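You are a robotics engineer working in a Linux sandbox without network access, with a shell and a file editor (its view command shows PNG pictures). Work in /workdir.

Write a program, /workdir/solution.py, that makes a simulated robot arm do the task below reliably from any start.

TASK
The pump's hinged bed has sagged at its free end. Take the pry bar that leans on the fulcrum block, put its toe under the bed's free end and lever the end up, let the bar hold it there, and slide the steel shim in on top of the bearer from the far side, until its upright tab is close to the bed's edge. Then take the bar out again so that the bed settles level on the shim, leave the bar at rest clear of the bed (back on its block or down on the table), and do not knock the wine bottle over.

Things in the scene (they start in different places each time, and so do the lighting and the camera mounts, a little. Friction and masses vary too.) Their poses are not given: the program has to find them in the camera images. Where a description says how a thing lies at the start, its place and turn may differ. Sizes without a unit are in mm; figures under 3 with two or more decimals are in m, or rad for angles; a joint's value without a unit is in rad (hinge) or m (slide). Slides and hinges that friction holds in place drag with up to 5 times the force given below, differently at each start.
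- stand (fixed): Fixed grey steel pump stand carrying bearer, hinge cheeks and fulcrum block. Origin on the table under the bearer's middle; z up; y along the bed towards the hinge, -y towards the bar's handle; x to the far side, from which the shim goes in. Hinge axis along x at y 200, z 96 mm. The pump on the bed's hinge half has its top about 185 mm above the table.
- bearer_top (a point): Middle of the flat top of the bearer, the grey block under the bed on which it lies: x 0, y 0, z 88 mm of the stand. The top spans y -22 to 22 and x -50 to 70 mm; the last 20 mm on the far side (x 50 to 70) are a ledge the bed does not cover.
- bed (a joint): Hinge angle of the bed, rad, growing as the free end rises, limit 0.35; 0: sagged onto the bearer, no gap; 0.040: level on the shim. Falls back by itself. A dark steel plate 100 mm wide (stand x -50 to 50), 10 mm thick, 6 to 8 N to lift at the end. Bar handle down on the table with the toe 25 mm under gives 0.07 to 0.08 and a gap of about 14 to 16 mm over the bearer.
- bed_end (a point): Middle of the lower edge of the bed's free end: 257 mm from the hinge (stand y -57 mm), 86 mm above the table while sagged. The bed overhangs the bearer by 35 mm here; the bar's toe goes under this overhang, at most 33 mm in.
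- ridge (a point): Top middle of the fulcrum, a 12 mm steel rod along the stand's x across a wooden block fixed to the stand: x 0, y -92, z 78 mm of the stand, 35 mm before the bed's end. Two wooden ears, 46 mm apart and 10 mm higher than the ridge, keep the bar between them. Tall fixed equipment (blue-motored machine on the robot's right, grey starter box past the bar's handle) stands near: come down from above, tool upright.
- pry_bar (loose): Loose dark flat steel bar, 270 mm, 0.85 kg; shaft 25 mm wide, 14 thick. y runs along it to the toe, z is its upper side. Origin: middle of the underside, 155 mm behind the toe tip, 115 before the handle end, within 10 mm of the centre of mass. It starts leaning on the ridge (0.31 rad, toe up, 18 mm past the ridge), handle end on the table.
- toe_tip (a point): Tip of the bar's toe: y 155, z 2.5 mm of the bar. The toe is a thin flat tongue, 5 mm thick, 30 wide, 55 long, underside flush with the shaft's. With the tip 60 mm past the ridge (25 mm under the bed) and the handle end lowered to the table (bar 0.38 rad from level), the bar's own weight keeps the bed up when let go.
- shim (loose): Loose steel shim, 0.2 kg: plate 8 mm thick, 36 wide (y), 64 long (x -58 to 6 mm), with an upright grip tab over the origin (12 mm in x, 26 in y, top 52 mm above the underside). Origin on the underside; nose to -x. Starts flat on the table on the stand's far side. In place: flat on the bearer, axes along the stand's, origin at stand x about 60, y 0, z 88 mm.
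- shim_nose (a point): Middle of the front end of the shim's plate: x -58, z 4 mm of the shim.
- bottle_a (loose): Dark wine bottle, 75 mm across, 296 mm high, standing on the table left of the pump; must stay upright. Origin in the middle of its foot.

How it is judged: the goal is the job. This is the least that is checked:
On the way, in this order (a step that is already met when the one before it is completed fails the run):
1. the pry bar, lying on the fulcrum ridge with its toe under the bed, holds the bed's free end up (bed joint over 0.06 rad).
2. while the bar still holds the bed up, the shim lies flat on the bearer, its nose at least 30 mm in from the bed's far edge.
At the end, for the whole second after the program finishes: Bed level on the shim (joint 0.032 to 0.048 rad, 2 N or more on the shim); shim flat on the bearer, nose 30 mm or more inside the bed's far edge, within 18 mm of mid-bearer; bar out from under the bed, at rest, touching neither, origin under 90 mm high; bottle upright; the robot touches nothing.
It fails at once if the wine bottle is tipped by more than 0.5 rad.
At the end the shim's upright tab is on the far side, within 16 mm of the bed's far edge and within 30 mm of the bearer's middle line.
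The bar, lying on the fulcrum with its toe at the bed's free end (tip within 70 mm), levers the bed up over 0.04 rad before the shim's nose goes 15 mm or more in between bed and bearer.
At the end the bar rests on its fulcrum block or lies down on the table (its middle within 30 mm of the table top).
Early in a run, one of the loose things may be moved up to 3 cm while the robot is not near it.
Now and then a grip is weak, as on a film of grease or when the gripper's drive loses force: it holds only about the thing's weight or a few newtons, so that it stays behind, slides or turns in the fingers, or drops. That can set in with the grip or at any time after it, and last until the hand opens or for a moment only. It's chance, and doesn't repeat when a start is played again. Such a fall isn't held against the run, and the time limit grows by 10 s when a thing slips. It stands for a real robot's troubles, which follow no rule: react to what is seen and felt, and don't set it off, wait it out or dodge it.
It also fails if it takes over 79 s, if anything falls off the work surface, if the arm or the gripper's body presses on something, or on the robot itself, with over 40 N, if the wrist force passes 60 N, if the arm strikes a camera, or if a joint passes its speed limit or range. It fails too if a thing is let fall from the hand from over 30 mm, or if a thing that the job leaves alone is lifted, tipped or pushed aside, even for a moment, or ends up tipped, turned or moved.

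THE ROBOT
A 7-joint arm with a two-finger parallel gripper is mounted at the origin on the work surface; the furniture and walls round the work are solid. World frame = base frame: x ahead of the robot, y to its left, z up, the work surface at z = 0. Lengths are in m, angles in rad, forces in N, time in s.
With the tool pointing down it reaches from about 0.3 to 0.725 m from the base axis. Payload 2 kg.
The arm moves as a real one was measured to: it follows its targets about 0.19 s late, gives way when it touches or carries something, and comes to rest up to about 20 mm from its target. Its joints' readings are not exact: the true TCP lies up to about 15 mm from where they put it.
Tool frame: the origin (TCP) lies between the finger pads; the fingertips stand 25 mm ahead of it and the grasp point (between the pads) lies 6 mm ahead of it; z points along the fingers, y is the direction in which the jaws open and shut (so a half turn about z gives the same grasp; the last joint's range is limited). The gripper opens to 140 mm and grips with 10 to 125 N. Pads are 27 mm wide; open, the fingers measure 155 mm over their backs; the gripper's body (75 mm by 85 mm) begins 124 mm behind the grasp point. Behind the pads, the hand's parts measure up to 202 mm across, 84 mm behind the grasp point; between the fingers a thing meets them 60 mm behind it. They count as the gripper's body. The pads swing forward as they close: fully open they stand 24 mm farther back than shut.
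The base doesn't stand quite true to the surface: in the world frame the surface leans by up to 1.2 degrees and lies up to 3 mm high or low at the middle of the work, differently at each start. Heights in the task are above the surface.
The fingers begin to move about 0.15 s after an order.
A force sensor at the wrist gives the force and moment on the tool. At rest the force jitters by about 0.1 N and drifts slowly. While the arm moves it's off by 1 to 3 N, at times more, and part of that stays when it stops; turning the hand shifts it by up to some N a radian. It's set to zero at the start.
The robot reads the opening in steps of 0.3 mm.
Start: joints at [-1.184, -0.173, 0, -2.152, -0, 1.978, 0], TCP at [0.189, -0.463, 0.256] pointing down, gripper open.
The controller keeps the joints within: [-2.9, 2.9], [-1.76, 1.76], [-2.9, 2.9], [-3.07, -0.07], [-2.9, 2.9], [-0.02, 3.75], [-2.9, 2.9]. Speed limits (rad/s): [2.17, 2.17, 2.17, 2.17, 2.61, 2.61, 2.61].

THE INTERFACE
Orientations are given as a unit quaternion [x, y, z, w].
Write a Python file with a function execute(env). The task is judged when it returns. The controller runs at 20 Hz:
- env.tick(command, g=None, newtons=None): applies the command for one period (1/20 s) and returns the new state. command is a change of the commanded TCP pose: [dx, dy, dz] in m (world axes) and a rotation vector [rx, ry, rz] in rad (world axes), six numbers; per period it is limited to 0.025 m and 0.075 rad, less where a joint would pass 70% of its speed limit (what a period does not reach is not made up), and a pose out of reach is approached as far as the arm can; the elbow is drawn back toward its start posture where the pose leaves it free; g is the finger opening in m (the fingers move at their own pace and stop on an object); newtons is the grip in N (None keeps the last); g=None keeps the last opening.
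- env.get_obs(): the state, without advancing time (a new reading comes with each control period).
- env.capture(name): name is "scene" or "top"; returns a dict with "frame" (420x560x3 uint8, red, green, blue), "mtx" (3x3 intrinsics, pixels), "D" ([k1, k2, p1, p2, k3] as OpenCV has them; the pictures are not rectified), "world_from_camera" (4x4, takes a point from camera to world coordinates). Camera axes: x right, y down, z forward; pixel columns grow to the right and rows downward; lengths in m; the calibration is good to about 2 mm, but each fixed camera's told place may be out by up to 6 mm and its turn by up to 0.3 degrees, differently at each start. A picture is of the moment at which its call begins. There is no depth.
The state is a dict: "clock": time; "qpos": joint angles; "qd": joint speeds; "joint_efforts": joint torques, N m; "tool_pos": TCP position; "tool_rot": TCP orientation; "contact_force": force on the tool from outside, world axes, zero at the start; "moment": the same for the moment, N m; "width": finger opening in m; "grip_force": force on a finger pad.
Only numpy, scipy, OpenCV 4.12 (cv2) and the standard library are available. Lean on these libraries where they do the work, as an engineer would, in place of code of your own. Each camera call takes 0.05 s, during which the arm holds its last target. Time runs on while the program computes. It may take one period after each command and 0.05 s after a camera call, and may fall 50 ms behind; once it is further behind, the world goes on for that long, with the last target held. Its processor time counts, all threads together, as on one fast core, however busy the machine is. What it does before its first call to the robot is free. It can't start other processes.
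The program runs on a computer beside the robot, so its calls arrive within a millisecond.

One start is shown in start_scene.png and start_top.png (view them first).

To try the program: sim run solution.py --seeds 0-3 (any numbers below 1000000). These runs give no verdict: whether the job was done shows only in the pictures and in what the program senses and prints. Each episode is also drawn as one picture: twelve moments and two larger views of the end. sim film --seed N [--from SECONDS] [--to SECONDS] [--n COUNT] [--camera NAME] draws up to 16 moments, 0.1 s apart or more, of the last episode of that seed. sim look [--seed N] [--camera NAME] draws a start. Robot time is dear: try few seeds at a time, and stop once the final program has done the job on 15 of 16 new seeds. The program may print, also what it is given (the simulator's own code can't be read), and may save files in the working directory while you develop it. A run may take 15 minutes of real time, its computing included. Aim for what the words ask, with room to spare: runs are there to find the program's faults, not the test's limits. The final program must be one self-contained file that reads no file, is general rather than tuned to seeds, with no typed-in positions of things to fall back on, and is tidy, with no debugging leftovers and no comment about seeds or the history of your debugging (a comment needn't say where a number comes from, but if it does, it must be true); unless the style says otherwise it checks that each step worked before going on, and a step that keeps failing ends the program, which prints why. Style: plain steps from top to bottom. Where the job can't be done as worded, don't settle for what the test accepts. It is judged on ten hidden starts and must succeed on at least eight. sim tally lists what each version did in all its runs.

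View /workdir/start_scene.png

View /workdir/start_top.png

```bash
cd /workdir; ls -la; sim --help; sim run --help; sim film --help; sim look --help; nproc; python3 -V
```

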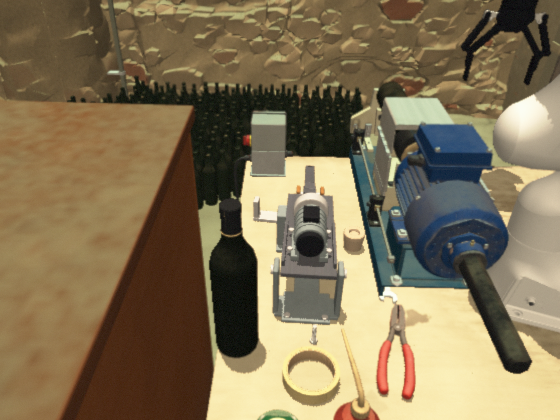

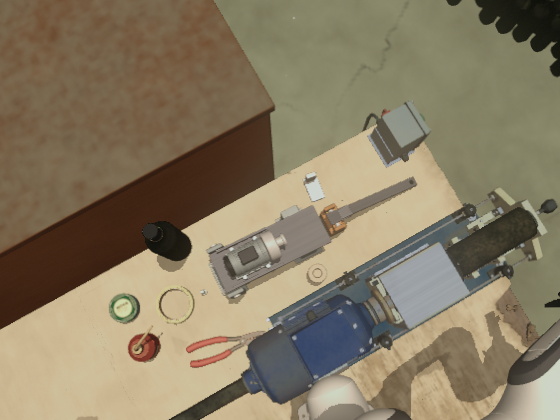

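```text
total 628
drwxr-xr-x  3 agent agent   4096 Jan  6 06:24 .
drwxr-xr-x 23 root  root    4096 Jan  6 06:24 ..
drwxr-xr-x  2 agent agent   4096 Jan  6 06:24 pics
-rw-r--r--  1 agent agent 362644 Jan  1  1970 start_scene.png
-rw-r--r--  1 agent agent 264578 Jan  1  1970 start_top.png
usage: sim [-h] {run,look,film,tally} ...

positional arguments:
  {run,look,film,tally}

options:
  -h, --help            show this help message and exit
usage: sim run [-h] [--seeds SEEDS] [--film] program

positional arguments:
  program

options:
  -h, --help     show this help message and exit
  --seeds SEEDS
  --film
usage: sim film [-h] [--seed SEED] [--from START] [--to STOP] [--n N]
                [--camera CAMERA]

options:
  -h, --help       show this help message and exit
  --seed SEED
  --from START
  --to STOP
  --n N
  --camera CAMERA
usage: sim look [-h] [--seed SEED] [--camera CAMERA]

options:
  -h, --help       show this help message and exit
  --seed SEED
  --camera CAMERA
4
Python 3.13.15
```

```bash
cd /workdir; mkdir -p data; cat > grab.py <<'E'
import numpy as np, pickle, os, glob
def execute(env):
    d={n:env.capture(n) for n in ("scene","top")}
    d['obs']=env.get_obs()
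    import hashlib
    k=hashlib.md5(d['top']['world_from_camera'].tobytes()).hexdigest()[:6]
    pickle.dump(d,open(f'data/start_{k}.pkl','wb'))
    np.set_printoptions(precision=4,suppress=True)
    print(k)
    for n in ("scene","top"):
        print(n,d[n]['mtx'].ravel(),d[n]['D']);print(d[n]['world_from_camera'])
    print(d['obs'])
E
time sim run grab.py --seeds 0-7; ls pics data; sim tally
```

```text
seed 0: ran (1.4 s)
  peaks (forces smoothed over 0.04 s; joint_speed as a share of its limit): {'wrist_N': 0.07, 'joint_speed': 0.0}
  printed:
    ce26c7
    scene [471.6144   0.     277.3932   0.     471.6144 214.5232   0.       0.
       1.    ] [0.0373 0.     0.     0.     0.    ]
    [[-0.8922 -0.2409  0.3821  0.0668]
     [-0.451   0.5223 -0.7238  0.8355]
     [-0.0252 -0.818  -0.5746  0.6472]
     [ 0.      0.      0.      1.    ]]
    top [548.4668   0.     283.9028   0.     548.4668 213.591    0.       0.
       1.    ] [-0.0571  0.      0.      0.      0.    ]
    [[ 0.0026 -0.9871  0.16    0.2647]
     [-1.     -0.0012  0.0092  0.1436]
     [-0.0089 -0.1601 -0.9871  1.385 ]
     [ 0.      0.      0.      1.    ]]
    {'clock': 0.1, 'qpos': array([-1.184 , -0.1656, -0.    , -2.1524,  0.    ,  1.978 ,  0.    ]), 'qd': array([ 0.0013,  0.0009, -0.0018, -0.0003,  0.0018,  0.    , -0.0007]), 'joint_efforts': array([ -0.1125, -26.7049,  -0.2808,  24.7418,   0.6545,   2.7856,
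             0.0259]), 'tool_pos': array([ 0.1882, -0.4621,  0.2519]), 'tool_rot': array([ 0.8298, -0.558 , -0.0036, -0.0025]), 'contact_force': array([-0.0025, -0.1493,  0.1414]), 'moment': array([-0.0035, -0.0068, -0.0081]), 'grip_force': 0.0, 'width': 0.139968}
seed 1: ran (1.4 s)
  peaks (forces smoothed over 0.04 s; joint_speed as a share of its limit): {'wrist_N': 0.08, 'joint_speed': 0.0}
  printed:
    d64fa8
    scene [471.6144   0.     277.3932   0.     471.6144 214.5232   0.       0.
       1.    ] [0.0373 0.     0.     0.     0.    ]
    [[-0.8688 -0.2934  0.3989  0.0934]
     [-0.4951  0.4969 -0.7128  0.8617]
     [ 0.0109 -0.8167 -0.5769  0.6446]
     [ 0.      0.      0.      1.    ]]
    top [548.4668   0.     283.9028   0.     548.4668 213.591    0.       0.
       1.    ] [-0.0571  0.      0.      0.      0.    ]
    [[-0.0191 -0.9926  0.1196  0.2868]
     [-0.9998  0.0183 -0.0078  0.1498]
     [ 0.0055 -0.1198 -0.9928  1.3806]
     [ 0.      0.      0.      1.    ]]
    {'clock': 0.1, 'qpos': array([-1.184 , -0.1656, -0.    , -2.1524,  0.    ,  1.9781, -0.    ]), 'qd': array([ 0.0009, -0.0002,  0.0004, -0.0005, -0.0009,  0.0012, -0.0004]), 'joint_efforts': array([  0.4081, -26.8419,   0.3038,  24.692 ,   0.6882,   2.7691,
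            -0.0191]), 'tool_pos': array([ 0.1882, -0.4621,  0.2519]), 'tool_rot': array([ 0.8298, -0.558 , -0.0037, -0.0025]), 'contact_force': array([ 0.1965, -0.0545,  0.1066]), 'moment': array([ 0.0037, -0.0029,  0.    ]), 'grip_force': 0.0, 'width': 0.139968}
seed 2: ran (1.4 s)
  peaks (forces smoothed over 0.04 s; joint_speed as a share of its limit): {'wrist_N': 0.07, 'joint_speed': 0.0}
  printed:
    97ddf8
    scene [471.6144   0.     277.3932   0.     471.6144 214.5232   0.       0.
       1.    ] [0.0373 0.     0.     0.     0.    ]
    [[-0.8749 -0.2765  0.3976  0.0596]
     [-0.4842  0.5123 -0.7093  0.8333]
     [-0.0076 -0.8131 -0.5821  0.6529]
     [ 0.      0.      0.      1.    ]]
    top [548.4668   0.     283.9028   0.     548.4668 213.591    0.       0.
       1.    ] [-0.0571  0.      0.      0.      0.    ]
    [[-0.0291 -0.9867  0.1596  0.2453]
     [-0.9993  0.0321  0.0164  0.1212]
     [-0.0213 -0.1591 -0.987   1.405 ]
     [ 0.      0.      0.      1.    ]]
    {'clock': 0.1, 'qpos': array([-1.184 , -0.1656, -0.    , -2.1524,  0.    ,  1.978 ,  0.    ]), 'qd': array([ 0.0015,  0.0009,  0.0015, -0.0005, -0.0025,  0.0006,  0.0006]), 'joint_efforts': array([ -0.2216, -26.6727,  -0.4389,  24.7298,   0.6755,   2.7618,
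            -0.0014]), 'tool_pos': array([ 0.1882, -0.4621,  0.2519]), 'tool_rot': array([ 0.8298, -0.558 , -0.0036, -0.0025]), 'contact_force': array([ 0.026 , -0.0523, -0.1965]), 'moment': array([ 0.0031,  0.0043, -0.0033]), 'grip_force': 0.0, 'width': 0.139968}
seed 3: ran (1.4 s)
  peaks (forces smoothed over 0.04 s; joint_speed as a share of its limit): {'wrist_N': 0.06, 'joint_speed': 0.0}
  printed:
    ff53bc
    scene [471.6144   0.     277.3932   0.     471.6144 214.5232   0.       0.
       1.    ] [0.0373 0.     0.     0.     0.    ]
    [[-0.8681 -0.2801  0.4099  0.0586]
     [-0.4965  0.4918 -0.7153  0.8503]
     [-0.0012 -0.8244 -0.566   0.6433]
     [ 0.      0.      0.      1.    ]]
    top [548.4668   0.     283.9028   0.     548.4668 213.591    0.       0.
       1.    ] [-0.0571  0.      0.      0.      0.    ]
    [[-0.0122 -0.9866  0.1629  0.2377]
     [-0.9999  0.0138  0.0083  0.1323]
     [-0.0105 -0.1628 -0.9866  1.3948]
     [ 0.      0.      0.      1.    ]]
    {'clock': 0.1, 'qpos': array([-1.184 , -0.1656,  0.    , -2.1524, -0.    ,  1.978 , -0.    ]), 'qd': array([ 0.    ,  0.0002,  0.0004,  0.0009, -0.0016, -0.0008, -0.0005]), 'joint_efforts': array([ -0.53  , -27.0707,  -0.7901,  24.6228,   0.6302,   2.7405,
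             0.0176]), 'tool_pos': array([ 0.1882, -0.4621,  0.2519]), 'tool_rot': array([ 0.8298, -0.558 , -0.0037, -0.0025]), 'contact_force': array([-0.1563, -0.0143,  0.0292]), 'moment': array([-0.0068, -0.0034, -0.0042]), 'grip_force': 0.0, 'width': 0.139968}
seed 4: ran (1.4 s)
  peaks (forces smoothed over 0.04 s; joint_speed as a share of its limit): {'wrist_N': 0.05, 'joint_speed': 0.0}
  printed:
    25d383
    scene [471.6144   0.     277.3932   0.     471.6144 214.5232   0.       0.
       1.    ] [0.0373 0.     0.     0.     0.    ]
    [[-0.8754 -0.2939  0.3837  0.0858]
     [-0.483   0.5002 -0.7187  0.8672]
     [ 0.0193 -0.8145 -0.5799  0.6658]
     [ 0.      0.      0.      1.    ]]
    top [548.4668   0.     283.9028   0.     548.4668 213.591    0.       0.
       1.    ] [-0.0571  0.      0.      0.      0.    ]
    [[-0.0325 -0.9881  0.1506  0.2823]
     [-0.9994  0.031  -0.0126  0.1513]
     [ 0.0077 -0.1509 -0.9885  1.3794]
     [ 0.      0.      0.      1.    ]]
    {'clock': 0.1, 'qpos': array([-1.184 , -0.1656,  0.    , -2.1524,  0.    ,  1.978 ,  0.    ]), 'qd': array([ 0.    , -0.0008, -0.0005,  0.0004, -0.0005, -0.0004, -0.0015]), 'joint_efforts': array([  0.3291, -26.9668,   0.2064,  24.6885,   0.6825,   2.7484,
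             0.0004]), 'tool_pos': array([ 0.1882, -0.4621,  0.2519]), 'tool_rot': array([ 0.8298, -0.558 , -0.0036, -0.0025]), 'contact_force': array([-0.0709, -0.0371,  0.0057]), 'moment': array([0.0016, 0.001 , 0.0019]), 'grip_force': 0.0, 'width': 0.139968}
seed 5: ran (1.4 s)
  peaks (forces smoothed over 0.04 s; joint_speed as a share of its limit): {'wrist_N': 0.05, 'joint_speed': 0.0}
  printed:
    c959fc
    scene [471.6144   0.     277.3932   0.     471.6144 214.5232   0.       0.
       1.    ] [0.0373 0.     0.     0.     0.    ]
    [[-0.8686 -0.2617  0.4209  0.0737]
     [-0.4952  0.4892 -0.7179  0.8592]
     [-0.018  -0.832  -0.5545  0.6496]
     [ 0.      0.      0.      1.    ]]
    top [548.4668   0.     283.9028   0.     548.4668 213.591    0.       0.
       1.    ] [-0.0571  0.      0.      0.      0.    ]
    [[-0.0197 -0.9857  0.1673  0.2411]
     [-0.9997  0.0221  0.0127  0.1225]
     [-0.0162 -0.167  -0.9858  1.4033]
     [ 0.      0.      0.      1.    ]]
    {'clock': 0.1, 'qpos': array([-1.184 , -0.1656,  0.    , -2.1524, -0.    ,  1.9781, -0.    ]), 'qd': array([-0.0009, -0.0012, -0.0019,  0.0016,  0.    , -0.0016,  0.0003]), 'joint_efforts': array([ -0.1746, -26.537 ,  -0.3622,  24.7662,   0.6452,   2.7823,
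             0.0242]), 'tool_pos': array([ 0.1882, -0.4621,  0.2519]), 'tool_rot': array([ 0.8298, -0.558 , -0.0037, -0.0024]), 'contact_force': array([ 0.0373,  0.0005, -0.0704]), 'moment': array([-0.0069,  0.0035,  0.0061]), 'grip_force': 0.0, 'width': 0.139968}
seed 6: ran (1.4 s)
  peaks (forces smoothed over 0.04 s; joint_speed as a share of its limit): {'wrist_N': 0.05, 'joint_speed': 0.0}
  printed:
    804ae9
    scene [471.6144   0.     277.3932   0.     471.6144 214.5232   0.       0.
       1.    ] [0.0373 0.     0.     0.     0.    ]
    [[-0.8844 -0.2616  0.3865  0.0938]
     [-0.4666  0.51   -0.7226  0.8682]
     [-0.0081 -0.8194 -0.5731  0.6722]
     [ 0.      0.      0.      1.    ]]
    top [548.4668   0.     283.9028   0.     548.4668 213.591    0.       0.
       1.    ] [-0.0571  0.      0.      0.      0.    ]
    [[ 0.0236 -0.9901  0.1386  0.2684]
     [-0.9997 -0.0227  0.0082  0.123 ]
     [-0.005  -0.1387 -0.9903  1.4104]
     [ 0.      0.      0.      1.    ]]
    {'clock': 0.1, 'qpos': array([-1.184 , -0.1656,  0.    , -2.1524, -0.    ,  1.978 ,  0.    ]), 'qd': array([-0.0011, -0.0009, -0.0001, -0.0016, -0.0007, -0.0005, -0.    ]), 'joint_efforts': array([  0.301 , -26.7562,   0.1754,  24.7   ,   0.674 ,   2.7843,
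             0.0101]), 'tool_pos': array([ 0.1882, -0.4621,  0.2519]), 'tool_rot': array([ 0.8298, -0.558 , -0.0037, -0.0025]), 'contact_force': array([-0.0801, -0.1587,  0.0759]), 'moment': array([-0.0084,  0.0018,  0.0015]), 'grip_force': 0.0, 'width': 0.139968}
seed 7: ran (1.4 s)
  peaks (forces smoothed over 0.04 s; joint_speed as a share of its limit): {'wrist_N': 0.06, 'joint_speed': 0.0}
  printed:
    9b642e
    scene [471.6144   0.     277.3932   0.     471.6144 214.5232   0.       0.
       1.    ] [0.0373 0.     0.     0.     0.    ]
    [[-0.8687 -0.251   0.427   0.0467]
     [-0.4946  0.4854 -0.7209  0.8389]
     [-0.0263 -0.8375 -0.5458  0.6425]
     [ 0.      0.      0.      1.    ]]
    top [548.4668   0.     283.9028   0.     548.4668 213.591    0.       0.
       1.    ] [-0.0571  0.      0.      0.      0.    ]
    [[-0.0158 -0.9881  0.1528  0.2524]
     [-0.9998  0.0143 -0.0111  0.1349]
     [ 0.0088 -0.1529 -0.9882  1.3739]
     [ 0.      0.      0.      1.    ]]
    {'clock': 0.1, 'qpos': array([-1.184 , -0.1656,  0.    , -2.1524,  0.    ,  1.978 , -0.    ]), 'qd': array([-0.0006,  0.0018, -0.0013, -0.0014, -0.0009,  0.0004,  0.0009]), 'joint_efforts': array([ -0.3935, -26.6632,  -0.6264,  24.7343,   0.6489,   2.7755,
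             0.0102]), 'tool_pos': array([ 0.1882, -0.4621,  0.2519]), 'tool_rot': array([ 0.8298, -0.558 , -0.0037, -0.0025]), 'contact_force': array([ 0.127 , -0.0695, -0.0584]), 'moment': array([-0.0032, -0.0002,  0.0023]), 'grip_force': 0.0, 'width': 0.139968}
8 run
data:
start_25d383.pkl
start_804ae9.pkl
start_97ddf8.pkl
start_9b642e.pkl
start_c959fc.pkl
start_ce26c7.pkl
start_d64fa8.pkl
start_ff53bc.pkl

pics:
version 1, grab.py: 8 runs, on seeds 0-7; peak wrist force 0 N, highest fall 0 mm, largest shift of a thing to be left alone 0 mm
The program as it stands hasn't run.

real	0m13.780s
user	0m0.016s
sys	0m0.012s
```

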